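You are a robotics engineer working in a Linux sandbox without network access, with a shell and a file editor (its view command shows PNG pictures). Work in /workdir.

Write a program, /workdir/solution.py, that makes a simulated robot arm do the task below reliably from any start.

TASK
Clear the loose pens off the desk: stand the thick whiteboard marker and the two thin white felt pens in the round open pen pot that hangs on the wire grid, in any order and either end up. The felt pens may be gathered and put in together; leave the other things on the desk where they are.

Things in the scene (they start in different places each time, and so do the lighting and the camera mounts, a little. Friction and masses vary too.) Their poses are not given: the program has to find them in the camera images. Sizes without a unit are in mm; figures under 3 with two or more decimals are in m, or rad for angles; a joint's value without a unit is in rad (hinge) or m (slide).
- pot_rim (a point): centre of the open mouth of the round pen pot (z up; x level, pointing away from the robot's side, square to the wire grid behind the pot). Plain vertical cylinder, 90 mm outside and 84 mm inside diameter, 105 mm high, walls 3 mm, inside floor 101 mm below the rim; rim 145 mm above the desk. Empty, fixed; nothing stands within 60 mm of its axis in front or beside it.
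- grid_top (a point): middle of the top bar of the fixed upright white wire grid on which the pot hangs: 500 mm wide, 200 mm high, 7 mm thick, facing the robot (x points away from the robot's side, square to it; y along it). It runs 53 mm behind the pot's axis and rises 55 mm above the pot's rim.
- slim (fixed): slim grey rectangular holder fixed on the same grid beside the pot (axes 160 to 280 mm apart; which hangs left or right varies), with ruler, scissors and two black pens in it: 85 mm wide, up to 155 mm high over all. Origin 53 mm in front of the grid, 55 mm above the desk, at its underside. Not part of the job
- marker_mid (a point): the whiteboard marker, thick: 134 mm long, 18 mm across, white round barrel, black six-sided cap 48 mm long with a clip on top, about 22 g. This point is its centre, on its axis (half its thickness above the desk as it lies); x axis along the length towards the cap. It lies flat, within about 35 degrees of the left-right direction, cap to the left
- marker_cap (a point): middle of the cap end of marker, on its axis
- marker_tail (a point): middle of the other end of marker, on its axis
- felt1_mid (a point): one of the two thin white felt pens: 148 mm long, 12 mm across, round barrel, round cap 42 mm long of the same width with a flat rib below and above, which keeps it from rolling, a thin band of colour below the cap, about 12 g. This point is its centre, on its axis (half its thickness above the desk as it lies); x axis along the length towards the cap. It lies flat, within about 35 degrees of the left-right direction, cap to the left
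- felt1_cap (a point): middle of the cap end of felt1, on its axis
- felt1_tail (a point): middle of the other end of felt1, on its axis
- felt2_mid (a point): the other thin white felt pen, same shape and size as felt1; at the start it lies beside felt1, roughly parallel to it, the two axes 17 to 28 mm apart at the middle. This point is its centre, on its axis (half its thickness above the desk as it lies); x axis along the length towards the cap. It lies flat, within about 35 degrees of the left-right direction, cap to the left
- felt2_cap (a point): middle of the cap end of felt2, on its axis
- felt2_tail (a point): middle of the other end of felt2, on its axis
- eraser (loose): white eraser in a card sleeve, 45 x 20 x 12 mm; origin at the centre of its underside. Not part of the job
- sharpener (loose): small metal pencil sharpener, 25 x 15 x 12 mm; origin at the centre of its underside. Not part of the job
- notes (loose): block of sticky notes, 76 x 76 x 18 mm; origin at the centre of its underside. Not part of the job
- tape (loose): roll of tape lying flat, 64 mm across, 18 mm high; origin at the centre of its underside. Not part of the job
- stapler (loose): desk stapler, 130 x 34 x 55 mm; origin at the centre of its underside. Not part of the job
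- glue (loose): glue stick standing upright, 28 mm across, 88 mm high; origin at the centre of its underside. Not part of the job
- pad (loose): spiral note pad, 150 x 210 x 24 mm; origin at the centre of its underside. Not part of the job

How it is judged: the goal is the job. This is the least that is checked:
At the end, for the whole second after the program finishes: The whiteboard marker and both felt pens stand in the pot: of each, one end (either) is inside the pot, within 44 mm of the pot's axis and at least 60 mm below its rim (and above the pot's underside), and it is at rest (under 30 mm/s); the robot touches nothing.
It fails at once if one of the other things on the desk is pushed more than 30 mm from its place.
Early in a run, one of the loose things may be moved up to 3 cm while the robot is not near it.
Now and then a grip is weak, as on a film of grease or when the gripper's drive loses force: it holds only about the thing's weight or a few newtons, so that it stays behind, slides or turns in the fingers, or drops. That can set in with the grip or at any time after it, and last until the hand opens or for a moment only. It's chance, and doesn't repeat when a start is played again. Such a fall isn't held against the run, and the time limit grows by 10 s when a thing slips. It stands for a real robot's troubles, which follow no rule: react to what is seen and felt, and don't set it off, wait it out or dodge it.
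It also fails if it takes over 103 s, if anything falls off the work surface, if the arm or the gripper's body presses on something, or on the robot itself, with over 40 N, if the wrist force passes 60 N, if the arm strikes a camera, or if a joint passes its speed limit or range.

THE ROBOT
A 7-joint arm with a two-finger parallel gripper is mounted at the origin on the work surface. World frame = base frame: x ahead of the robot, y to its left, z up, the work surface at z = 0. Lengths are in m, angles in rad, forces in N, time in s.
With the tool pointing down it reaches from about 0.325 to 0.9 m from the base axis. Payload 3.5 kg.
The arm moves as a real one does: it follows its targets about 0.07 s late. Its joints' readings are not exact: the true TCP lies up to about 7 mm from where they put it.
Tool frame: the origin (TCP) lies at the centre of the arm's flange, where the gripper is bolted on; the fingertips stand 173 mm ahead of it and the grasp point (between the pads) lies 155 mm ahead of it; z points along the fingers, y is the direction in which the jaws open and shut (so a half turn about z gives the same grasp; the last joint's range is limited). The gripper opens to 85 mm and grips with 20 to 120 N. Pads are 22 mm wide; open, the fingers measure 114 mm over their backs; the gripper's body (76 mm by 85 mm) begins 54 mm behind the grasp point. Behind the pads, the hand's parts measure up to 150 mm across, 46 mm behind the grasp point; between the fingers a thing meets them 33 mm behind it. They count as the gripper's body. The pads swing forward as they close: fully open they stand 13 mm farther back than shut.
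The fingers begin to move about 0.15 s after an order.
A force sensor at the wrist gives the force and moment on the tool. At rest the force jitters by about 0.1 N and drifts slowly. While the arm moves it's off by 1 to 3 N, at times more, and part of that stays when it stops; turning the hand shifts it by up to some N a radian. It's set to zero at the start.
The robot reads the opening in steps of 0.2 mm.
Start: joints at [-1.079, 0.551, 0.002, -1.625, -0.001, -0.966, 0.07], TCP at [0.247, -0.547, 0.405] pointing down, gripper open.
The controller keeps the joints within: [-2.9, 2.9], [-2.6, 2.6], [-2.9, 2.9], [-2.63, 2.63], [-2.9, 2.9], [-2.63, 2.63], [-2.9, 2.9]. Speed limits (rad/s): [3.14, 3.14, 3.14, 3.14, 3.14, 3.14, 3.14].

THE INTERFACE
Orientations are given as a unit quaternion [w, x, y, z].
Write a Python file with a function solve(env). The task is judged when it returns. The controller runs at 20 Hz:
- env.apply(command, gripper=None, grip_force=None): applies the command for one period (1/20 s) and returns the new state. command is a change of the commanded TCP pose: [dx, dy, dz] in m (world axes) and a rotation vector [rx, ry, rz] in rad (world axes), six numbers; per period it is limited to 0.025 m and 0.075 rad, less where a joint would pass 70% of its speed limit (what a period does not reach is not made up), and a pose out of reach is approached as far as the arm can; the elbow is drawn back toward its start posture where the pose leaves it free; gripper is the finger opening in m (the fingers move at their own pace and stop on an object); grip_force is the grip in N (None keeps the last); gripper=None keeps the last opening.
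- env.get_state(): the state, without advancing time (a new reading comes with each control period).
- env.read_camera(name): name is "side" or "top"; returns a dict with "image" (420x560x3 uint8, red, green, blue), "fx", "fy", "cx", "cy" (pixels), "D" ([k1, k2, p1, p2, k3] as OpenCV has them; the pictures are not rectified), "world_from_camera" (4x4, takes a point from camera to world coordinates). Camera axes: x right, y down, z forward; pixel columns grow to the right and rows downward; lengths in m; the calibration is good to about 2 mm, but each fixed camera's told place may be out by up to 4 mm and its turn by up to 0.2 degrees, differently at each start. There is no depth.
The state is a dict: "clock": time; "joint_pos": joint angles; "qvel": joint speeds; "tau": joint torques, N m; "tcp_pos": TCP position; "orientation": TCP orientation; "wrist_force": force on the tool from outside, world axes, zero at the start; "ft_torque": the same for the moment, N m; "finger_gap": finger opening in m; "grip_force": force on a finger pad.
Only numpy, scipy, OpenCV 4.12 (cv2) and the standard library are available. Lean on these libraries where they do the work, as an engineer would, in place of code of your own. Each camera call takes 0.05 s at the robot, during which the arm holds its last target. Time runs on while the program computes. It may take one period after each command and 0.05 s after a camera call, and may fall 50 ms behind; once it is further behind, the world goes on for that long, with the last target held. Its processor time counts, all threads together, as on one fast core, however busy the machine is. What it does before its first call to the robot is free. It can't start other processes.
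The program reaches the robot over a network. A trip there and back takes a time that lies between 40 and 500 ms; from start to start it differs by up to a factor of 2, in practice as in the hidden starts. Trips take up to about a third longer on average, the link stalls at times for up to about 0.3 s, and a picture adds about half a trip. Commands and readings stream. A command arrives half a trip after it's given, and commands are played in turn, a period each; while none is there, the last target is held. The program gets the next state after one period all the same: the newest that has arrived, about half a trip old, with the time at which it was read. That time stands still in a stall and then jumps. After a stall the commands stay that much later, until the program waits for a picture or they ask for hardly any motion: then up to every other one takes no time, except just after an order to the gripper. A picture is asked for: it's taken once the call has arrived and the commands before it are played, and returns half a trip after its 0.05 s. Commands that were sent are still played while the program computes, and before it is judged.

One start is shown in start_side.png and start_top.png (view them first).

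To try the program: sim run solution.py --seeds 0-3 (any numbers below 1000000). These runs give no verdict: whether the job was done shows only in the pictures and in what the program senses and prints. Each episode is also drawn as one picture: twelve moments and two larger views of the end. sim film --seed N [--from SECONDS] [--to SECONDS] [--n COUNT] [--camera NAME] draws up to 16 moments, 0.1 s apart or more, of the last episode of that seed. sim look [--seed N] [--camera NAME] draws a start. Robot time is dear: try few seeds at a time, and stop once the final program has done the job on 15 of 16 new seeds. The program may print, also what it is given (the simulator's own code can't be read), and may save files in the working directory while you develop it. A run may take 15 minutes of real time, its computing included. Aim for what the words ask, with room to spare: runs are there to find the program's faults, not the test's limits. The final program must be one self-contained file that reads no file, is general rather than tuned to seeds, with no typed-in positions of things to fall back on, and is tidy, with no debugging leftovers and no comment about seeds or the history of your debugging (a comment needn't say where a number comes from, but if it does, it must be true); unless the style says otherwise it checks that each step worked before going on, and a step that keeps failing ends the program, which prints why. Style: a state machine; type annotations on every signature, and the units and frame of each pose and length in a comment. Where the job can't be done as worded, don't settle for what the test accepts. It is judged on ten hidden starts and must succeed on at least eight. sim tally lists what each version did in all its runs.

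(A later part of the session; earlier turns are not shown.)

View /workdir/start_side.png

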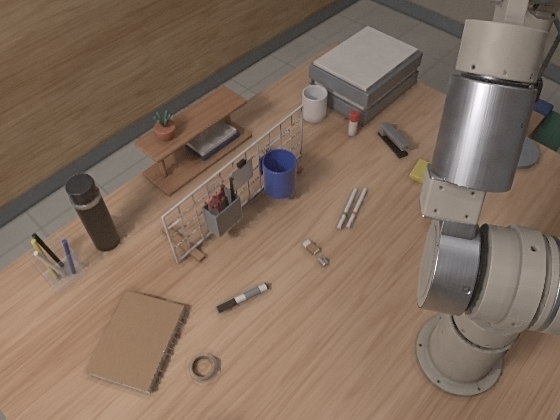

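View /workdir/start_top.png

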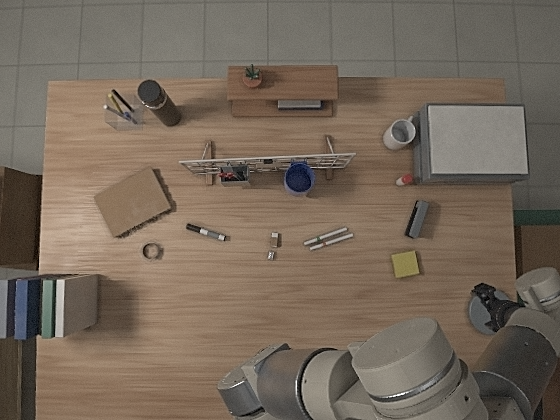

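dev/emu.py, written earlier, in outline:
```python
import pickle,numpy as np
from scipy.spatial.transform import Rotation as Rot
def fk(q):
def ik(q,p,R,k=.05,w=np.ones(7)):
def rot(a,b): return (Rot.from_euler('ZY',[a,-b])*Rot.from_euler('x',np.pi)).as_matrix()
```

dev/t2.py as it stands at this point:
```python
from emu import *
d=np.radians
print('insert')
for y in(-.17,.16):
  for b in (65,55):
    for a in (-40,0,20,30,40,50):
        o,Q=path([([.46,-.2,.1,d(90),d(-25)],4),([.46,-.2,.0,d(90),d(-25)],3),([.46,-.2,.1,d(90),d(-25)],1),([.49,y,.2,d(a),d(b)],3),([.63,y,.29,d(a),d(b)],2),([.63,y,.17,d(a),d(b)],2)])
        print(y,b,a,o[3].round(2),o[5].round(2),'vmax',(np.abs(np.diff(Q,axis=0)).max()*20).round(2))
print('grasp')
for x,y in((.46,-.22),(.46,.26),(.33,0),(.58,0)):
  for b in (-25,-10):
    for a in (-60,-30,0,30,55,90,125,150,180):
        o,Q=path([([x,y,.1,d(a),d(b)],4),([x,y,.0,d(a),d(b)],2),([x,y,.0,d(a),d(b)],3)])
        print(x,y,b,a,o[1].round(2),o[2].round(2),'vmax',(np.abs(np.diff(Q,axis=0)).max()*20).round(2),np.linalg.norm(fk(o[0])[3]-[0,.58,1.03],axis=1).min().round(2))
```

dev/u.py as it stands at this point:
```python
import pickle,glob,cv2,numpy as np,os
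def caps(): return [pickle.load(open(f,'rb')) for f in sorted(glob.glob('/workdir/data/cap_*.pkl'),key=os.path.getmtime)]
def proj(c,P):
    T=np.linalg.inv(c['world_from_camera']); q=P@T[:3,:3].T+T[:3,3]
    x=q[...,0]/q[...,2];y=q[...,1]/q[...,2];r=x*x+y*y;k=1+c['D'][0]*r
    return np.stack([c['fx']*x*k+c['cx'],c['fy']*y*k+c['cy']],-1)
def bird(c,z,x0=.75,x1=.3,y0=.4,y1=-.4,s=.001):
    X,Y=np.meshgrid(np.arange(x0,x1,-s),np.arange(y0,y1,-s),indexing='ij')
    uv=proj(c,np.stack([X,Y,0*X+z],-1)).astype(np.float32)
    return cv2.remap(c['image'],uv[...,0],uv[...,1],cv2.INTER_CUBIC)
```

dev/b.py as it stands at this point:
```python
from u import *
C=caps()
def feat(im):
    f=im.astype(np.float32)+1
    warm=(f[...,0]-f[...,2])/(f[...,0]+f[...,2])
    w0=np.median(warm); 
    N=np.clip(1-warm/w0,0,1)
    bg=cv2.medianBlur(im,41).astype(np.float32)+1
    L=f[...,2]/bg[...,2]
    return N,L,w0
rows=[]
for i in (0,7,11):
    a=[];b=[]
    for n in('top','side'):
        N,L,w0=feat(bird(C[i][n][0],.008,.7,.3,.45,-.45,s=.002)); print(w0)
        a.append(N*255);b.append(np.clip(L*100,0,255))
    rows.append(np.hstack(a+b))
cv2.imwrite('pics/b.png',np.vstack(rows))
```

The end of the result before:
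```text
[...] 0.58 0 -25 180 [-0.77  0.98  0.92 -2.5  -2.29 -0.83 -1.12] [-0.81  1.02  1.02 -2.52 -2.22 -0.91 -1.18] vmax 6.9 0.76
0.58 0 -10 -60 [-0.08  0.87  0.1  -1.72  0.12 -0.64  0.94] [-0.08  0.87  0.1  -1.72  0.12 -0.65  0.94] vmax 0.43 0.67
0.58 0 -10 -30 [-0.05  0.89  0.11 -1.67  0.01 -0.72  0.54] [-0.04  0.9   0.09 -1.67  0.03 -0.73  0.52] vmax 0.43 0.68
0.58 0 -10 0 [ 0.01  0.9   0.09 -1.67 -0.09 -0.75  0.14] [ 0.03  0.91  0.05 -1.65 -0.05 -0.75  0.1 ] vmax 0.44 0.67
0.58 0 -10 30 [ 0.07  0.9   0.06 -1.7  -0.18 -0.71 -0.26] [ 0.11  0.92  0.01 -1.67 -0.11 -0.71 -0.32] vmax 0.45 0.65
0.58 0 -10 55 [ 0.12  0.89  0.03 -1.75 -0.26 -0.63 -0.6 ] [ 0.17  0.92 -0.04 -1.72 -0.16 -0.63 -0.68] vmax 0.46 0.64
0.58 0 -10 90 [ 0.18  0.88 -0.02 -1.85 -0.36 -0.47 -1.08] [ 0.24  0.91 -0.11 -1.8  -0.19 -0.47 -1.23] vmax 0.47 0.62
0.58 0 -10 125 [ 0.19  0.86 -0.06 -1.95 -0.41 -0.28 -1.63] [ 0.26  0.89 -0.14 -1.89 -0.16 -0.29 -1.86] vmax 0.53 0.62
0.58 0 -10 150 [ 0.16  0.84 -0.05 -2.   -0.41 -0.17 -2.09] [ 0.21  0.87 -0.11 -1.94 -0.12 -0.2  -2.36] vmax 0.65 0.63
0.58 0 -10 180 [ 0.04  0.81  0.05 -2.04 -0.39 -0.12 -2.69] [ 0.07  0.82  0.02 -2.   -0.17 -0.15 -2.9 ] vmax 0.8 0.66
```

```bash
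cd /workdir; cat > dev/t2.py <<'E'
from emu import *
d=np.radians
for (px,py) in((.62,-.17),(.62,-.06),(.615,.08),(.62,.17)):
  for rel in (50,60):
    a=np.arctan2(py,px)+d(rel); worst=[]
    for x,y in((.43,-.2),(.49,-.24),(.44,.17),(.49,.27)):
      for r in (-75,0,105):
        g=np.arctan2(y,x)+d(r)
        o,Q=path([([x,y,.16,g,d(-25)],3),([x,y,.0,g,d(-25)],1),([x,y,.0,g,d(-25)],4),([x,y,.16,g,d(-25)],.8),([px-.17,py,.22,a,0],2.2),([px-.17,py,.22,a,d(50)],1.2),([px-.15,py,.31,a,d(50)],.7),([px,py,.31,a,d(50)],1),([px,py,.175,a,d(50)],2.5),([px-.12,py-.1,.27,a,d(50)],1),([*V0[:3],a-1,0],2.2)])
        worst.append(np.r_[np.abs(Q).max(0)[[3,4,6]],Q[:,5].max(),np.abs(np.diff(Q,axis=0)).max()*20])
    print(px,py,rel,np.max(worst,0).round(2),np.array(worst)[:,-1].round(1),o[5].round(2))
E
python3 dev/t2.py; cat > dev/b.py <<'E'
from u import *
log,pics=pickle.load(open('data/probe1.pkl','rb'))
T=[p[3]['image'] for p in pics if p[0]=='top'];S=[p[3]['image'] for p in pics if p[0]=='side']
def z(im,x,y): return cv2.resize(im[y-35:y+35,x-35:x+35],None,fx=5,fy=5,interpolation=cv2.INTER_CUBIC)
df=lambda a,b:np.clip(cv2.absdiff(cv2.GaussianBlur(a,(0,0),.7),cv2.GaussianBlur(b,(0,0),.7))*4.,0,255).astype(np.uint8)
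r1=[z(i,310,170) for i in (T[0],T[6],df(T[0],T[6]),T[12],df(T[0],T[12]))]
r2=[z(i,279,165) for i in (S[0],S[6],df(S[0],S[6]),S[12],df(S[0],S[12]))]
r3=[z(S[3],315,170),z(df(S[3],S[0]),315,170),z(S[4],278,120),z(df(S[4],S[0]),278,120),z(S[5],279,155)]
cv2.imwrite('pics/b.png',np.vstack([np.hstack(r) for r in(r1,r2,r3)])[...,::-1])
E
python3 dev/b.py
```

View /workdir/pics/b.png

```text
0.62 -0.17 50 [ 2.33  1.56  2.47 -0.1   2.58] [2.6 2.5 2.2 2.6 2.5 2.2 2.5 2.4 2.3 2.5 2.3 2.2] [-1.    0.48  0.1  -2.14  1.18 -0.92 -2.47]
0.62 -0.17 60 [ 2.33  1.56  2.43 -0.1   2.14] [2.1 2.  1.8 2.1 2.1 1.9 2.1 2.  1.9 2.1 2.  1.8] [-0.99  0.52  0.12 -2.04  1.03 -1.01 -2.43]
0.62 -0.06 50 [ 2.33  1.56  2.54 -0.1   2.9 ] [2.9 2.8 2.5 2.9 2.8 2.5 2.8 2.7 2.6 2.8 2.6 2.4] [-0.79  0.45  0.06 -2.22  1.24 -0.91 -2.54]
0.62 -0.06 60 [ 2.33  1.56  2.49 -0.1   2.4 ] [2.4 2.3 2.1 2.4 2.3 2.1 2.3 2.2 2.2 2.3 2.2 2. ] [-0.78  0.49  0.08 -2.13  1.08 -0.99 -2.49]
0.615 0.08 50 [ 2.35  1.56  2.57 -0.1   3.27] [3.2 3.1 2.8 3.3 3.1 2.8 3.1 3.  2.9 3.1 3.  2.7] [-0.49  0.43  0.06 -2.28  1.32 -0.87 -2.57]
0.615 0.08 60 [ 2.33  1.56  2.51 -0.1   2.66] [2.6 2.5 2.3 2.7 2.6 2.3 2.6 2.5 2.4 2.6 2.4 2.3] [-0.49  0.47  0.09 -2.18  1.15 -0.94 -2.51]
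0.62 0.17 50 [ 2.34  1.56  2.53 -0.1   3.39] [3.4 3.2 2.9 3.4 3.2 2.9 3.2 3.1 3.  3.2 3.1 2.8] [-0.31  0.43  0.12 -2.26  1.37 -0.81 -2.53]
0.62 0.17 60 [ 2.33  1.56  2.46 -0.1   2.69] [2.7 2.6 2.3 2.7 2.6 2.4 2.6 2.5 2.4 2.6 2.5 2.3] [-0.32  0.47  0.15 -2.16  1.18 -0.89 -2.46]
```

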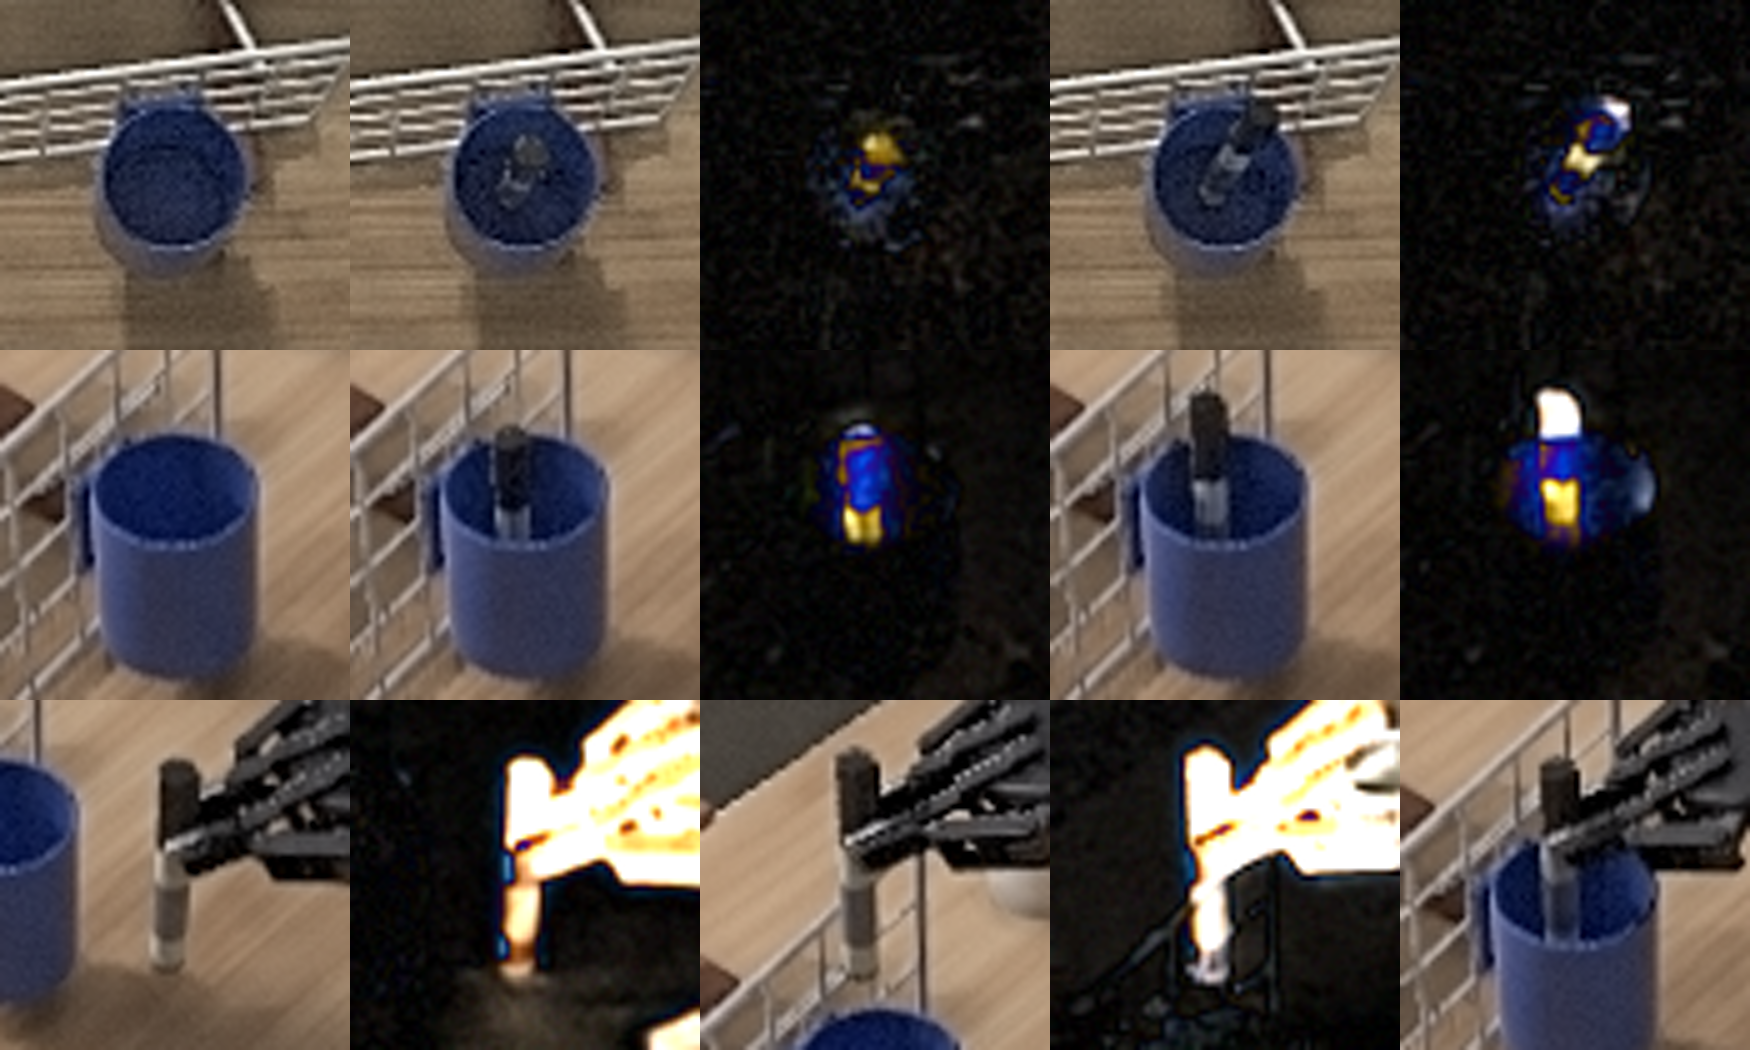

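```bash
cd /workdir; cat > dev/p2_rest.py <<'E'


def find_pens(views: list[DeskView], pot: Pot) -> list[Pen]:
    """The pens on the desk in front of the grid: the mean of both cameras where both see them."""
    allowed = (map_points() - pot.centre) @ unit(pot.heading) < GRID_BEHIND_POT - 0.02
    sightings = [view.find_pens(allowed) for view in views]
    pens = []
    for kind in (MARKER, FELT):
        first, second = ([pen for pen in seen if pen.kind is kind] for seen in sightings)
        if len(second) > len(first):
            first, second = second, first
        if len(first) == len(second) > 0:
            misses = np.array([[np.sum((a.centre - b.centre) ** 2) for b in second] for a in first])  # m^2
            for i, j in zip(*optimize.linear_sum_assignment(misses)):
                if misses[i, j] < 0.025 ** 2:
                    a, b = first[i], second[j]
                    first[i] = Pen(kind, (a.centre + b.centre) / 2, a.heading + wrap(b.heading - a.heading, np.pi) / 2)
        pens += first
    return pens


class PotView:
    """What has come into the pot since it was seen empty."""

    def __init__(self, pictures: list[Picture], empty: list[Picture], pot: Pot) -> None:
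        self.pictures = pictures
        self.changed = []  # per picture, 0 to 1
        self.mouths = []  # per picture, 1 where it looks into the pot
        rim = at_height(pot.centre + POT_INNER_RADIUS * unit(np.linspace(0, 2 * np.pi, 32)), RIM_Z)
        for now, before in zip(pictures, empty):
            a, b = (cv2.GaussianBlur(p.image.astype(np.float32), (0, 0), 0.8) for p in (now, before))
            hue_change = np.abs(warmth(a) - warmth(b)) / 0.25
            light_change = np.abs(np.log((a.sum(axis=2) + 20) / (b.sum(axis=2) + 20))) / 0.7
            self.changed.append(np.clip(2 * np.maximum(hue_change, light_change) - 0.7, 0, 1))
            mouth = np.zeros(a.shape[:2], np.float32)
            self.mouths.append(cv2.fillConvexPoly(mouth, np.round(now.project(rim)).astype(np.int32), 1.0))

    def filled(self) -> float:
        """The share of the pot's mouth that pens cover, as a mean over the cameras."""
        return float(np.mean([np.sum(c * m) / m.sum() for c, m in zip(self.changed, self.mouths)]))

    def occupied(self, points: Array) -> Array:
        """How likely (0 to 1) a pen is at or near each world point (m) in or above the pot."""
        votes = []
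        for picture, changed, mouth in zip(self.pictures, self.changed, self.mouths):
            pixels = np.moveaxis(picture.project(points), -1, 0)[::-1]
            seen = ndimage.map_coordinates(cv2.GaussianBlur(changed, (0, 0), 2.0), pixels, order=1)
            hidden = (points[..., 2] < RIM_Z) & (ndimage.map_coordinates(mouth, pixels, order=0) == 0)
            votes.append(np.where(hidden, 0.4, seen))
        return np.prod(votes, axis=0)


# ---------------------------------------------------------------- hand

FINGERTIP = 0.173  # m, tool z of the fingertips with the jaws shut
PINCH = np.array([0.007, 0.0, 0.167])  # m, tool frame: where a pen picked off the desk crosses the pads


@dataclass(frozen=True)
class Pose:
    """A pose of the hand with the jaws' travel level."""
    pinch: Array  # m, world position of PINCH
    heading: float  # rad, world heading of tool x
    tilt: float  # rad: 0 points straight down, positive swings the fingertips towards the heading

    def rotation(self) -> Rotation:
        """World from tool."""
        return Rotation.from_euler("ZYX", [self.heading, -self.tilt, np.pi])

    def to_world(self, points: Array) -> Array:
        """World coordinates of tool-frame points (m)."""
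        return self.pinch + (points - PINCH) @ self.rotation().as_matrix().T

    def shifted(self, offset: Array) -> Pose:
        """The pose moved by a world vector (m)."""
        return replace(self, pinch=self.pinch + offset)

    def at_z(self, z: float) -> Pose:
        """The pose with the pinch at this height above the desk (m)."""
        return replace(self, pinch=at_height(self.pinch[:2], z))


def pad_setback(gap: float) -> float:
    """How far (m) the pads stand back from their shut place at this opening (m); they swing on an arc."""
    link, lean = 0.057, 0.0055  # m; these give 13 mm when fully open
    return float(link - np.sqrt(link ** 2 - (gap / 2 - lean) ** 2))


def hand_outline(gap: float) -> Array:
    """Tool-frame points (m) on the outer edges of the hand at this opening (m); rows 0 to 3 are the fingertips."""
    tip = FINGERTIP - pad_setback(gap)
    # Tool z, half thickness along x and half width along y, from the fingertips to the flange.
    sections = np.array([[tip, 0.011, gap / 2 + 0.008], [tip - 0.036, 0.013, gap / 2 + 0.015],
                         [tip - 0.052, 0.019, gap / 2 + 0.033], [0.075, 0.019, 0.070],
                         [0.101, 0.038, 0.043], [0.0, 0.038, 0.043], [-0.1, 0.04, 0.04]])
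    steps = np.arange(0, len(sections) - 0.9, 0.25)
    z, x, y = (np.interp(steps, np.arange(len(sections)), column) for column in sections.T)
    return np.array([[sx * x[i], sy * y[i], z[i]] for i in range(len(z)) for sx in (-1, 1) for sy in (-1, 1)])


def tip_height(pose: Pose, gap: float) -> float:
    """Height above the desk (m) of the lowest corner of the fingertips."""
    return float(pose.to_world(hand_outline(gap)[:4])[:, 2].min())


@dataclass(frozen=True)
class Hold:
    """The pen, or pair of pens side by side, in the fingers."""
    kind: Kind
    count: int
    plumb_tilt: float  # rad, the hand's tilt at which the free end points straight down
    reach: float  # m from the pinch to the free end

    def direction(self) -> Array:
        """Unit vector in the tool frame from the pinch to the free end."""
        return np.array([-np.sin(self.plumb_tilt), 0.0, np.cos(self.plumb_tilt)])


def count_held(kind: Kind, gap: float) -> int:
    """How many pens side by side fit the opening (m) of the closed jaws; 0 if it fits none."""
    count = round(gap / (2 * kind.radius))
    return count if count <= kind.count and abs(gap - count * 2 * kind.radius) < 0.005 else 0


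def see_hold(picture: Picture, background: Picture, pose: Pose, hold: Hold) -> Hold | None:
    """Measure how the pens sit in the fingers; None if they are not seen as one straight bundle."""
    tilts = np.radians(np.arange(-44, 91, 2))
    radii = np.arange(0.030, 0.150, 0.002)  # m from the pinch
    offsets = np.arange(-0.030, 0.0301, 0.002)  # m across the pen
    along = np.stack([-np.sin(tilts), 0 * tilts, np.cos(tilts)], axis=1)  # tool frame
    across = np.cross(along, [0, 1, 0])
    fan = (PINCH + along[:, None, None] * radii[:, None] + across[:, None, None] * offsets[:, None, None])
    points = pose.to_world(fan).reshape(-1, len(radii), 3)
    now, before = (p.colours(points).astype(np.float32) for p in (picture, background))
    differs = np.clip((np.abs(now - before).max(axis=2) - 10) / 15, 0, 1)
    plain = np.clip((0.14 - warmth(now)) / 0.06, 0, 1)
    dark = np.clip((0.62 - now.sum(axis=2) / (before.sum(axis=2) + 1)) / 0.12, 0, 1)
    pen = (differs * np.maximum(plain, dark)).reshape(len(tilts), len(offsets), len(radii))

    core = ndimage.uniform_filter1d(pen, 5, axis=1)[:, 9:-9]  # tilt, offset up to 12 mm, radius
    bar = core - np.minimum(pen[:, :-18], pen[:, 18:])
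    runs = np.cumsum(bar - 0.4, axis=2)
    scores = runs.max(axis=2) - 150 * np.abs(offsets[9:-9])
    best, offset = np.unravel_index(scores.argmax(), scores.shape)
    reach = radii[runs[best, offset].argmax()] - hold.kind.radius * hold.count
    stray = scores[np.abs(tilts - tilts[best]) > np.radians(30)].max()
    print('    hold',np.degrees(tilts[best]).round(),reach.round(3),offsets[9+offset].round(3),scores.max().round(1),stray.round(1),'expected',np.degrees(hold.plumb_tilt).round(),round(hold.reach,3)) #DEV
    if scores.max() < 4 or (hold.count > 1 and stray > 7):
        return None
    if abs(tilts[best] - hold.plumb_tilt) < np.radians(9) and abs(reach - hold.reach) < 0.015:
        return hold  # as picked, to within what the picture can tell
    return replace(hold, plumb_tilt=float(tilts[best]), reach=float(reach))


# ---------------------------------------------------------------- planning

PICK_TILT = np.radians(-25)  # leaning at the pick spares the wrist part of the quarter turn
PLACE_TILT = np.radians(50)  # at most
PLACE_LEAN = np.radians(15)  # of a pen from the vertical at release, so that it settles away from the hand
PLACE_TURN = np.radians(52)  # hand's heading less the pot's bearing; keeps the wrist bent and in range
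TRAVEL_Z = 0.16  # m, height of the pinch over the open desk
STANDOFF = 0.17  # m in front of the pot's axis, where the hand can turn freely
HOLDER_DEPTH = 0.065  # m from the grid, covers the slim holder wherever it hangs
HOLDER_TOP_Z = 0.21  # m


@dataclass(frozen=True)
class Grasp:
    pose: Pose  # pinch on the pens' axis
    opening: float  # m
    hold: Hold


def bearing(xy: Array) -> float:
    """Heading (rad) of a world point as seen from the robot's base."""
    return float(np.arctan2(xy[1], xy[0]))


def in_the_open(pose: Pose, pot: Pot) -> Pose:
    """The pose drawn back from the grid to the standoff, if it is nearer than that."""
    excess = (pose.pinch[:2] - pot.centre) @ unit(pot.heading) + STANDOFF
    return pose.shifted(at_height(-max(excess, 0.0) * unit(pot.heading), 0.0))


def rack_clearance(points: Array, pot: Pot) -> float:
    """Least level distance (m) from world points to the pot and to the strip in which the holder hangs."""
    offsets = points[points[:, 2] < HOLDER_TOP_Z + 0.015, :2] - pot.centre
    to_pot = np.linalg.norm(offsets, axis=1) - POT_OUTER_RADIUS
    to_strip = GRID_BEHIND_POT - HOLDER_DEPTH - offsets @ unit(pot.heading)
    return float(min(to_pot.min(), to_strip.min()))


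def plan_grasp(group: list[Pen], clutter: Array, pot: Pot, failed: list[Pose]) -> Grasp | None:
    """The best grasp of one pen or of two that lie side by side; clutter is a desk map of other things."""
    kind = group[0].kind
    centre = np.mean([pen.centre for pen in group], axis=0)
    line = group[0].heading + np.mean([wrap(pen.heading - group[0].heading, np.pi) for pen in group])
    options = []
    for heading in (line, line + np.pi):
        turn = wrap(heading - bearing(centre))
        if not np.radians(-125) < turn < np.radians(115):
            continue  # the wrist would straighten out
        axis, side = unit(heading), unit(heading + np.pi / 2)
        on_cap = kind is MARKER and np.cos(heading - line) > 0
        best_inset = kind.cap + 0.010 if on_cap else 0.050  # m from the upper end to the pinch
        for inset in best_inset + np.array([0.0, 0.012, -0.012, -0.024]):
            middle = centre + (kind.length / 2 - inset) * axis
            slants = [np.tan(wrap(pen.heading - heading, np.pi)) for pen in group]
            lanes = [(pen.centre - middle) @ side + slant * ((middle - pen.centre) @ axis)
                     for pen, slant in zip(group, slants)]  # m across, where each axis passes the pads
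            stagger = max(abs((pen.centre - centre) @ axis) for pen in group)  # m
            if np.ptp(lanes) > 0.046 or stagger > inset - 0.02:
                continue
            pose = Pose(at_height(middle + np.mean(lanes) * side, kind.radius), bearing(centre) + turn, PICK_TILT)
            for margin in (0.015, 0.009, 0.005):  # m between each pad and the pens
                opening = min(np.ptp(lanes) + 2 * kind.radius + 2 * margin, 0.080)
                if rack_clearance(pose.to_world(hand_outline(opening)), pot) < 0.010:
                    continue
                footprint = (pose.pinch[:2] + np.linspace(-0.022, 0.012, 8)[:, None, None] * axis
                             + np.linspace(-1, 1, 25)[:, None] * (opening / 2 + 0.016) * side)
                repeats = sum(np.linalg.norm(pose.pinch - other.pinch) < 0.008 for other in failed)
                cost = (40 * map_lookup(clutter, footprint).mean() + 40 * abs(inset - best_inset) - 120 * margin
                        + abs(turn - np.radians(15)) + 3 * max(turn - np.radians(95), 0) + 0.7 * repeats)
                hold = Hold(kind, len(group), np.pi / 2 + PICK_TILT, kind.length - inset)
                options.append((cost, Grasp(pose, float(opening), hold)))
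    return min(options, key=lambda option: option[0])[1] if options else None


def choose_grasp(pens: list[Pen], view: DeskView, pot: Pot, failed: list[Pose]) -> Grasp | None:
    """The marker first, as thin pens slide past it more easily than it past them; then the felt pens."""
    groups = [[pen] for pen in pens]
    felts = [pen for pen in pens if pen.kind is FELT]
    if len(felts) == 2 and abs(wrap(felts[0].heading - felts[1].heading, np.pi)) < np.radians(25):
        groups.insert(len(pens) - 2, felts)
    for group in groups:
        clutter = np.maximum(view.plain, view.dark)
        for pen in group:
            clutter[distance_to_pen(pen, map_points()) < pen.kind.radius + 0.012] = 0
        for pen in pens:
            if not any(pen is member for member in group):
                clutter[distance_to_pen(pen, map_points()) < pen.kind.radius] = 1
        grasp = plan_grasp(group, clutter, pot, failed)
        if grasp is not None:
            return grasp
    return None


def release_opening(hold: Hold) -> float:
    """Opening (m) that frees the pens and keeps the hand narrow."""
    return 2 * hold.kind.radius * hold.count + 0.020


def plan_release(hold: Hold, pot: Pot, contents: PotView, blocked: list[Pose]) -> Pose:
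    """The pose that holds the pens deep in the pot, clear of its wall, of the pens in it and of the grid."""
    tilt = float(np.clip(hold.plumb_tilt - PLACE_LEAN, PICK_TILT, PLACE_TILT))
    base = Pose(np.zeros(3), bearing(pot.centre) + PLACE_TURN, tilt)
    down, jaws = base.rotation().apply([hold.direction(), [0, 1, 0]])
    outline = base.to_world(hand_outline(release_opening(hold)))  # m, world axes, from the pinch
    lanes = hold.kind.radius * np.linspace(1 - hold.count, hold.count - 1, hold.count)  # m along the jaws
    lowest = max(RIM_Z + 0.030, POT_FLOOR_Z + 0.015 - hold.reach * down[2])  # m, of the pinch
    options = []
    for x in np.arange(-0.036, 0.0361, 0.004):
        for y in np.arange(-0.036, 0.0361, 0.004):
            xy = pot.centre + [x, y]
            over_grid = (xy + outline[:, :2] - pot.centre) @ unit(pot.heading) > GRID_BEHIND_POT - 0.014
            z = max(lowest, GRID_TOP_Z + 0.012 - outline[over_grid, 2].min(initial=np.inf))
            pinch = at_height(xy, z)
            path = pinch + np.linspace(0, hold.reach, 12)[:, None, None] * down + lanes[:, None] * jaws
            inside = path[path[..., 2] < RIM_Z + 0.005]
            if len(inside) == 0:
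                continue
            to_wall = POT_INNER_RADIUS - hold.kind.radius - np.linalg.norm(inside[:, :2] - pot.centre, axis=1).max()
            repeats = sum(np.linalg.norm(xy - other.pinch[:2]) < 0.010 for other in blocked)
            options.append((100 * max(0.014 - to_wall, 0) - 3 * to_wall + 8 * (z - lowest) + 0.5 * repeats, pinch, path))
    if not options:
        raise Failure("the pen does not reach into the pot")
    costs, pinches, paths = (np.array(column) for column in zip(*options))
    costs += 2 * contents.occupied(paths).mean(axis=(1, 2))
    return replace(base, pinch=pinches[costs.argmin()])


# ---------------------------------------------------------------- motion

PERIOD = 0.05  # s
SPEED = 0.38  # m/s
TURN_RATE = 1.25  # rad/s
TILT_RATE = 0.6  # rad/s; the wrist's joints run several times as fast as the hand tilts
GRIP_FORCE = 25.0  # N
CONTACT_FORCE = 5.5  # N, above what the sensor is off by in motion


class Arm:
    """Streams poses to the robot and keeps track of the pose last commanded."""

    def __init__(self, env: Any) -> None:
        self.env = env
        self.state = env.get_state()
        self.tcp, self.rotation = self.reading()  # m, world; world from tool: as commanded
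        tool_x = self.rotation.apply([1, 0, 0])
        self.pose = Pose(self.pinch(), bearing(tool_x), float(np.arcsin(tool_x[2])))

    def reading(self) -> tuple[Array, Rotation]:
        """The TCP's position (m, world) and rotation as last read."""
        return np.array(self.state["tcp_pos"]), Rotation.from_quat(self.state["orientation"], scalar_first=True)

    def pinch(self) -> Array:
        """World position (m) of the pinch as last read."""
        tcp, rotation = self.reading()
        return tcp + rotation.apply(PINCH)

    def gap(self) -> float:
        """The jaws' opening (m)."""
        return float(self.state["finger_gap"])

    def step(self, pose: Pose, opening: float | None = None) -> None:
        """Command the pose, and the opening (m) if given, for one period."""
        rotation = pose.rotation()
        tcp = pose.pinch - rotation.apply(PINCH)
        change = np.concatenate([tcp - self.tcp, (rotation * self.rotation.inv()).as_rotvec()])
        self.state = self.env.apply(change, gripper=opening, grip_force=None if opening is None else GRIP_FORCE)
        self.pose, self.tcp, self.rotation = pose, tcp, rotation

    def wait(self, seconds: float, until: Callable[[], bool] = lambda: False) -> bool:
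        """Hold still for at most this long; tells whether the condition came true."""
        for _ in range(round(seconds / PERIOD)):
            if until():
                return True
            self.step(self.pose)
        return until()

    def sweep(self, waypoints: list[Pose], speed: float = SPEED, stop: Callable[[], bool] = lambda: False) -> None:
        """Stream a path through the waypoints with rounded corners; brakes early once stop is true."""
        knots = np.array([[*pose.pinch, pose.heading, pose.tilt] for pose in [self.pose, *waypoints]])
        legs = np.diff(knots, axis=0)
        durations = np.max([np.linalg.norm(legs[:, :3], axis=1) / speed, np.abs(legs[:, 3]) / TURN_RATE,
                            np.abs(legs[:, 4]) / TILT_RATE], axis=0)
        times = np.concatenate([[0], np.cumsum(durations + 1e-6)])
        weights = np.hanning(11)[1:-1]  # smoothing over the last nine periods
        recent = np.tile(knots[0], (len(weights), 1))
        now, end = 0.0, times[-1]
        while now < end + (len(weights) - 1) * PERIOD:
            now += PERIOD
            if stop():
                end = min(end, now)
            recent = np.vstack([recent[1:], [np.interp(min(now, end), times, column) for column in knots.T]])
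            smooth = weights @ recent / weights.sum()
            self.step(Pose(smooth[:3], smooth[3], smooth[4]))

    def arrived(self) -> bool:
        """Whether the reading has caught up with the command."""
        tcp, rotation = self.reading()
        return bool(np.linalg.norm(tcp - self.tcp) < 0.003 and (rotation * self.rotation.inv()).magnitude() < 0.01)

    def move(self, waypoints: list[Pose], speed: float = SPEED, stop: Callable[[], bool] = lambda: False) -> None:
        """Sweep, wait for the arm, and make up what the controller has cut from the commands."""
        self.sweep(waypoints, speed, stop)
        for _ in range(3):
            if self.wait(1.2, self.arrived):
                return
            print('    resync',self.state['joint_pos'].round(2),(self.reading()[0]-self.tcp).round(4)) #DEV
            goal = self.pose.rotation()
            tcp, rotation = self.reading()
            shift, turn = (self.tcp - tcp), (goal * rotation.inv()).as_rotvec()
            steps = 4 + int(max(np.linalg.norm(shift) / 0.005, np.linalg.norm(turn) / 0.02))
            for _ in range(steps):
                self.state = self.env.apply(np.concatenate([shift, turn]) / steps)
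        raise Failure("the arm does not reach its pose")

    def feel(self, direction: Array, distance: float, lead: Callable[[float], float]) -> float | None:
        """Creep along a world unit vector; the distance (m) at which something was met, or None.

        The command is never more than lead(distance covered) ahead of the latest reading, which
        bounds the overshoot whatever the link's delay.
        """
        self.wait(0.2)
        start, origin, rest = self.pose, self.pinch(), np.array(self.state["wrist_force"])
        sent, covered, deadline = 0.0, 0.0, self.state["clock"] + 12.0
        while covered < distance - 0.002:
            if self.state["clock"] > deadline:
                raise Failure("the arm is stuck")
            sent = min(distance, sent + lead(covered) / 4, max(sent, covered + lead(covered)))
            self.step(start.shifted(sent * direction))
            covered = float((self.pinch() - origin) @ direction)
            force = self.state["wrist_force"] - rest
            if -force @ direction > CONTACT_FORCE or np.linalg.norm(force) > 2 * CONTACT_FORCE:
                self.step(start.shifted((covered - 0.001) * direction))
                return covered
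        return None

    def open(self, opening: float) -> None:
        """Open the jaws to this width (m)."""
        self.step(self.pose, opening)
        if not self.wait(2.5, lambda: self.gap() > opening - 0.003):
            raise Failure("the gripper does not open")

    def close(self) -> None:
        """Close the jaws until they grip or meet."""
        self.step(self.pose, 0.0)
        self.wait(2.5, lambda: self.state["grip_force"] > GRIP_FORCE / 2 or self.gap() < 0.002)
        self.wait(0.25)


# ---------------------------------------------------------------- the job

class State(Enum):
    LOOK = auto()
    APPROACH = auto()
    TOUCH = auto()
    GRIP = auto()
    CARRY = auto()
    INSPECT = auto()
    INSERT = auto()
    RELEASE = auto()
    PUT_BACK = auto()
    WITHDRAW = auto()
    DONE = auto()


class Job:
    """The state machine: each state's method checks its result and returns the next state."""

    MAX_SETBACKS = 6
    DESK_DOUBT = 0.008  # m by which the desk may be above or below where the joints' readings put it

    def __init__(self, env: Any) -> None:
        self.env = env
        self.arm = Arm(env)
        self.home = self.arm.pose  # out of both cameras' way
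        self.empty = self.pictures = self.take_pictures()
        self.pot = find_pot(self.empty)
        self.contents = PotView(self.pictures, self.empty, self.pot)
        self.placed = {MARKER: 0, FELT: 0}
        self.setbacks = 0
        self.failed_grasps: list[Pose] = []
        self.blocked_releases: list[Pose] = []
        self.grasp: Grasp
        self.hold: Hold

    def run(self) -> None:
        handlers: dict[State, Callable[[], State]] = {
            State.LOOK: self.look, State.APPROACH: self.approach, State.TOUCH: self.touch, State.GRIP: self.grip,
            State.CARRY: self.carry, State.INSPECT: self.inspect, State.INSERT: self.insert,
            State.RELEASE: self.release, State.PUT_BACK: self.put_back, State.WITHDRAW: self.withdraw}
        state = State.LOOK
        while state is not State.DONE:
            print(f"{self.arm.state['clock']:.1f}",state.name,self.arm.state['joint_pos'].round(2),round(self.arm.gap(),4)) #DEV
            state = handlers[state]()

    def take_pictures(self) -> list[Picture]:
        return [Picture(self.env.read_camera(name)) for name in ("top", "side")]

    def setback(self, reason: str, then: State) -> State:
        """Report a step that did not work and go on with another state, unless there have been too many."""
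        self.setbacks += 1
        print(f"{self.arm.state['clock']:.1f} s: {reason}")
        if self.setbacks > self.MAX_SETBACKS:
            raise Failure(f"too many setbacks, the last: {reason}")
        return then

    def empty_handed(self) -> bool:
        return count_held(self.hold.kind, self.arm.gap()) == 0 and self.arm.gap() < self.hold.kind.radius

    def station(self) -> Pose:
        """In front of the pot, where the side camera sees a held pen against the bare desk."""
        xy = self.pot.centre - STANDOFF * unit(self.pot.heading)
        return Pose(at_height(xy, 0.22), bearing(self.pot.centre) + PLACE_TURN, PLACE_TILT)

    def look(self) -> State:
        views = [DeskView(picture) for picture in self.pictures]
        pens = find_pens(views, self.pot)
        self.contents = PotView(self.pictures, self.empty, self.pot)
        print('    filled',round(self.contents.filled(),3)) #DEV
        if not pens:
            print("done", self.placed.values())
            return State.DONE
        grasp = choose_grasp(pens, views[0], self.pot, self.failed_grasps)
        if grasp is None:
            raise Failure(f"the {pens[0].kind.name} lies where the hand has no room")
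        print('    grasp',grasp.pose.pinch.round(3),np.degrees(grasp.pose.heading).round(),round(grasp.opening,3),grasp.hold.count,round(grasp.hold.reach,3)) #DEV
        self.grasp, self.hold = grasp, grasp.hold
        return State.APPROACH

    def approach(self) -> State:
        pose, opening = self.grasp.pose, self.grasp.opening
        above = pose.at_z(TRAVEL_Z)
        clear = pose.shifted((2 * MARKER.radius + self.DESK_DOUBT - tip_height(pose, opening)) * UP)
        self.arm.step(self.arm.pose, opening)
        self.arm.move([in_the_open(above, self.pot), above, pose.at_z(0.08), clear])
        return State.TOUCH

    def touch(self) -> State:
        """Find the desk with the open fingertips, then rise by what they gain in closing."""
        start, opening = self.arm.pose, self.grasp.opening
        height = tip_height(start, opening)
        met = self.arm.feel(-UP, height + self.DESK_DOUBT + 0.004,
                            lambda covered: 0.0028 if covered < height - self.DESK_DOUBT else 0.0017)
        print('    desk at',None if met is None else round(height-met,4)) #DEV
        if met is None or height - met > self.DESK_DOUBT:
            self.failed_grasps.append(self.grasp.pose)
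            return self.setback("the fingers did not meet the desk where it should be", State.WITHDRAW)
        rise = pad_setback(opening) * np.cos(start.tilt) + 0.0015
        self.arm.move([start.shifted((rise - met) * UP)])
        return State.GRIP

    def grip(self) -> State:
        self.arm.close()
        count = count_held(self.hold.kind, self.arm.gap())
        if count == 0:
            self.failed_grasps.append(self.grasp.pose)
            self.arm.open(self.grasp.opening)
            return self.setback(f"the jaws did not close on the {self.hold.kind.name}", State.WITHDRAW)
        self.hold = replace(self.hold, count=count)
        return State.CARRY

    def carry(self) -> State:
        """Lift, swing round with the hand upright, then tilt to bring the pen's free end down."""
        above, station = self.arm.pose.at_z(TRAVEL_Z), self.station()
        self.arm.sweep([self.arm.pose.shifted(0.02 * UP)], speed=0.1)
        self.arm.move([above, in_the_open(above, self.pot), replace(station, tilt=0.0), station], stop=self.empty_handed)
        return State.INSPECT

    def inspect(self) -> State:
        if self.empty_handed():
            return self.setback(f"the {self.hold.kind.name} slipped out of the fingers", State.WITHDRAW)
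        count = count_held(self.hold.kind, self.arm.gap())
        picture = Picture(self.env.read_camera("side"))
        hold = see_hold(picture, self.pictures[1], self.arm.pose, replace(self.hold, count=max(count, 1)))
        if hold is None or hold.reach < 0.055 or hold.plumb_tilt > PLACE_TILT + 2 * PLACE_LEAN:
            return self.setback(f"the {self.hold.kind.name} sits badly in the fingers", State.PUT_BACK)
        self.hold = hold
        return State.INSERT

    def insert(self) -> State:
        """Go over the pot and feed the pens in along their own length."""
        goal = plan_release(self.hold, self.pot, self.contents, self.blocked_releases)
        down = goal.rotation().apply(self.hold.direction())
        depth = RIM_Z - (goal.pinch + self.hold.reach * down)[2]  # m, of the free end below the rim
        stroke = (depth + 0.060) / -down[2]  # m; starts above any pen that stands in the pot
        over = goal.shifted(-stroke * down)
        print('    release',(goal.pinch-at_height(self.pot.centre,RIM_Z)).round(3),np.degrees([goal.heading,goal.tilt]).round(),round(depth,3)) #DEV
        self.arm.move([replace(self.station(), tilt=goal.tilt).at_z(over.pinch[2]), over], stop=self.empty_handed)
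        if self.empty_handed():
            return self.setback(f"the {self.hold.kind.name} fell on the way to the pot", State.WITHDRAW)
        met = self.arm.feel(down, stroke, lambda covered: 0.014)
        print('    met',met,stroke) #DEV
        if met is not None and depth + (stroke - met) * down[2] < 0.030:
            self.blocked_releases.append(goal)
            self.arm.move([over, self.station().at_z(over.pinch[2]), self.station()])
            return self.setback(f"the {self.hold.kind.name} met something at the pot's mouth", State.INSPECT)
        return State.RELEASE

    def release(self) -> State:
        self.placed[self.hold.kind] += count_held(self.hold.kind, self.arm.gap())
        self.blocked_releases.clear()
        self.arm.open(release_opening(self.hold))
        self.arm.wait(0.3)
        self.arm.sweep([self.arm.pose.shifted(self.arm.rotation.apply([0, 0, -0.05]) + 0.02 * UP)], speed=0.15)
        return State.WITHDRAW

    def put_back(self) -> State:
        """Lay the pens down where they came from, to be picked afresh."""
        pose = self.grasp.pose
        above = pose.at_z(self.hold.kind.length)
        self.arm.move([replace(self.station(), tilt=0.0), in_the_open(above, self.pot), above])
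        self.arm.feel(-UP, above.pinch[2] - 0.03, lambda covered: 0.014)
        self.arm.open(self.grasp.opening)
        return State.WITHDRAW

    def withdraw(self) -> State:
        """Get out of the cameras' way and take fresh pictures."""
        pose = self.arm.pose
        near_rack = in_the_open(pose, self.pot).pinch[:2] @ unit(self.pot.heading) < pose.pinch[:2] @ unit(self.pot.heading) - 0.05
        raised = pose.at_z(max(pose.pinch[2], self.home.pinch[2] if near_rack else TRAVEL_Z))
        heading = np.clip(pose.heading, self.home.heading - 1.0, self.home.heading + np.pi / 2)
        self.arm.move([raised, in_the_open(raised, self.pot), replace(self.home, heading=heading)])
        self.pictures = self.take_pictures()
        return State.LOOK


def solve(env: Any) -> None:
    try:
        Job(env).run()
    except Failure as failure:
        print(f"Stopped: {failure}.")
E
cat > dev/build.sh <<'E'
cd /workdir; cat dev/p1_vision.py dev/p2_rest.py > dev/full.py; cat dev/full.py dev/rec.py > dev/trial.py; grep -v '#DEV' dev/full.py > solution.py; python3 -m py_compile dev/trial.py solution.py
E
sh dev/build.sh
cat > dev/fake.py <<'E'
# kinematic stand-in: checks joint ranges and speeds of the real state machine offline
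from emu import *
import full as F, u, sys, io, contextlib
class Env:
    def __init__(s,cap):
        s.cap=cap;s.q=Q0.copy();s.p,s.R,_,_=fk(s.q);s.t=0;s.gap=.085;s.Q=[];s.width=.018;s.hist=[];s.tag=[];s.name='';s.err=0;s.hist=[s.st()]*5
    def st(s):
        p,R,_,_=fk(s.q); low=(F.hand_outline(s.gap)[:4]@R.T+p)[:,2].min()
        return dict(clock=s.t,joint_pos=s.q,tcp_pos=p,orientation=Rot.from_matrix(R).as_quat(scalar_first=True),wrist_force=np.array([0,0,max(-low,0)*14000]),finger_gap=s.gap,grip_force=25.*(s.gap==s.width))
    def get_state(s): return s.hist[-5]
    def apply(s,c,gripper=None,grip_force=None):
        assert np.linalg.norm(c[:3])<.025 and np.linalg.norm(c[3:])<.075,c
        s.p=s.p+c[:3];s.R=Rot.from_rotvec(c[3:]).as_matrix()@s.R;s.q=ik(s.q,s.p,s.R,.028,W);s.Q.append(s.q);s.tag.append(s.name);s.t+=.05
        if gripper is not None:s.gap=max(gripper,s.width)
        s.hist.append(s.st());return s.get_state()
    def read_camera(s,n): s.t+=.3;return s.cap[n][0]
def cycle(cap,pens):
    e=Env(cap);j=F.Job(e);v=F.DeskView(j.pictures[0]);v.plain*=0;v.dark*=0
    g=F.choose_grasp(pens,v,j.pot,[])
    if g is None: return None
    j.grasp,j.hold=g,g.hold;e.width=2*g.hold.kind.radius*g.hold.count
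    for n in ('approach','touch','grip','carry','insert','release','withdraw'):
        e.name=n
        try: getattr(j,n)()
        except F.Failure as f: return n,f,g.pose,e.q.round(2)
    Q=np.array(e.Q);V=np.abs(np.diff(Q,axis=0)).max(1)*20;M=(LIM-np.abs(Q))
    return g.pose.pinch[:2].round(2),round(np.degrees(g.pose.heading)),'v',V.max().round(2),e.tag[V.argmax()],'lim',M.min().round(2),M.min(0).argmin()+1,e.tag[M.min(1).argmin()],'t',round(e.t,1)
if __name__=='__main__':
  for cap in u.caps():
    with contextlib.redirect_stdout(io.StringIO()):
        P=[F.Picture(cap[n][0]) for n in('top','side')];pot=F.find_pot(P);pens=F.find_pens([F.DeskView(p) for p in P],pot)
        r=[cycle(cap,pens),cycle(cap,pens[1:])]
    print(pot.centre.round(2),*r[0],'|',*r[1])
E
python3 dev/fake.py
```

```text
[ 0.65 -0.09] [ 0.46 -0.22] 69 v 1.16 carry lim 0.46 7 carry t 19.1 | [0.46 0.2 ] 103 v 1.13 carry lim 0.39 4 approach t 20.3
[ 0.63 -0.1 ] [0.44 0.23] 110 v 1.26 carry lim 0.37 4 approach t 19.9 | [ 0.46 -0.2 ] 69 v 1.31 carry lim 0.38 7 carry t 19.6
[ 0.62 -0.17] [ 0.47 -0.2 ] -102 v 1.33 carry lim 0.43 4 carry t 19.8 | [0.47 0.26] 69 v 1.15 carry lim 0.44 7 carry t 20.4
[ 0.62 -0.12] [0.47 0.2 ] 116 v 1.24 carry lim 0.36 7 carry t 20.1 | [ 0.46 -0.23] -99 v 1.48 carry lim 0.36 4 carry t 20.1
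[0.65 0.14] [ 0.46 -0.2 ] -97 v 1.7 carry lim 0.34 4 carry t 20.5 | [0.47 0.26] 93 v 1.47 carry lim 0.42 7 carry t 20.4
[ 0.64 -0.1 ] [0.47 0.26] 115 v 1.23 carry lim 0.4 7 carry t 20.1 | [ 0.47 -0.25] -82 v 1.47 carry lim 0.38 4 carry t 19.8
[ 0.63 -0.06] [0.46 0.21] 120 v 1.27 carry lim 0.36 7 carry t 20.1 | [ 0.47 -0.17] 74 v 1.32 carry lim 0.37 7 carry t 19.7
[0.64 0.1 ] [0.49 0.24] 65 v 1.48 carry lim 0.38 7 carry t 19.8 | [ 0.44 -0.2 ] -83 v 1.66 carry lim 0.34 4 carry t 20.4
[0.62 0.16] [0.45 0.24] 76 v 1.49 carry lim 0.36 7 carry t 19.7 | [ 0.46 -0.22] -73 v 1.68 carry lim 0.33 4 carry t 20.3
[0.65 0.11] [0.48 0.26] 78 v 1.4 carry lim 0.4 7 carry t 19.8 | [ 0.46 -0.23] -99 v 1.6 carry lim 0.35 4 carry t 20.6
[0.64 0.14] [0.45 0.17] 98 v 1.54 carry lim 0.38 7 carry t 19.9 | [ 0.46 -0.2 ] -69 v 1.78 carry lim 0.33 4 carry t 20.5
[ 0.65 -0.11] [0.48 0.25] 70 v 1.25 carry lim 0.43 7 carry t 19.6 | [ 0.46 -0.25] -104 v 1.44 carry lim 0.39 4 carry t 20.0
```

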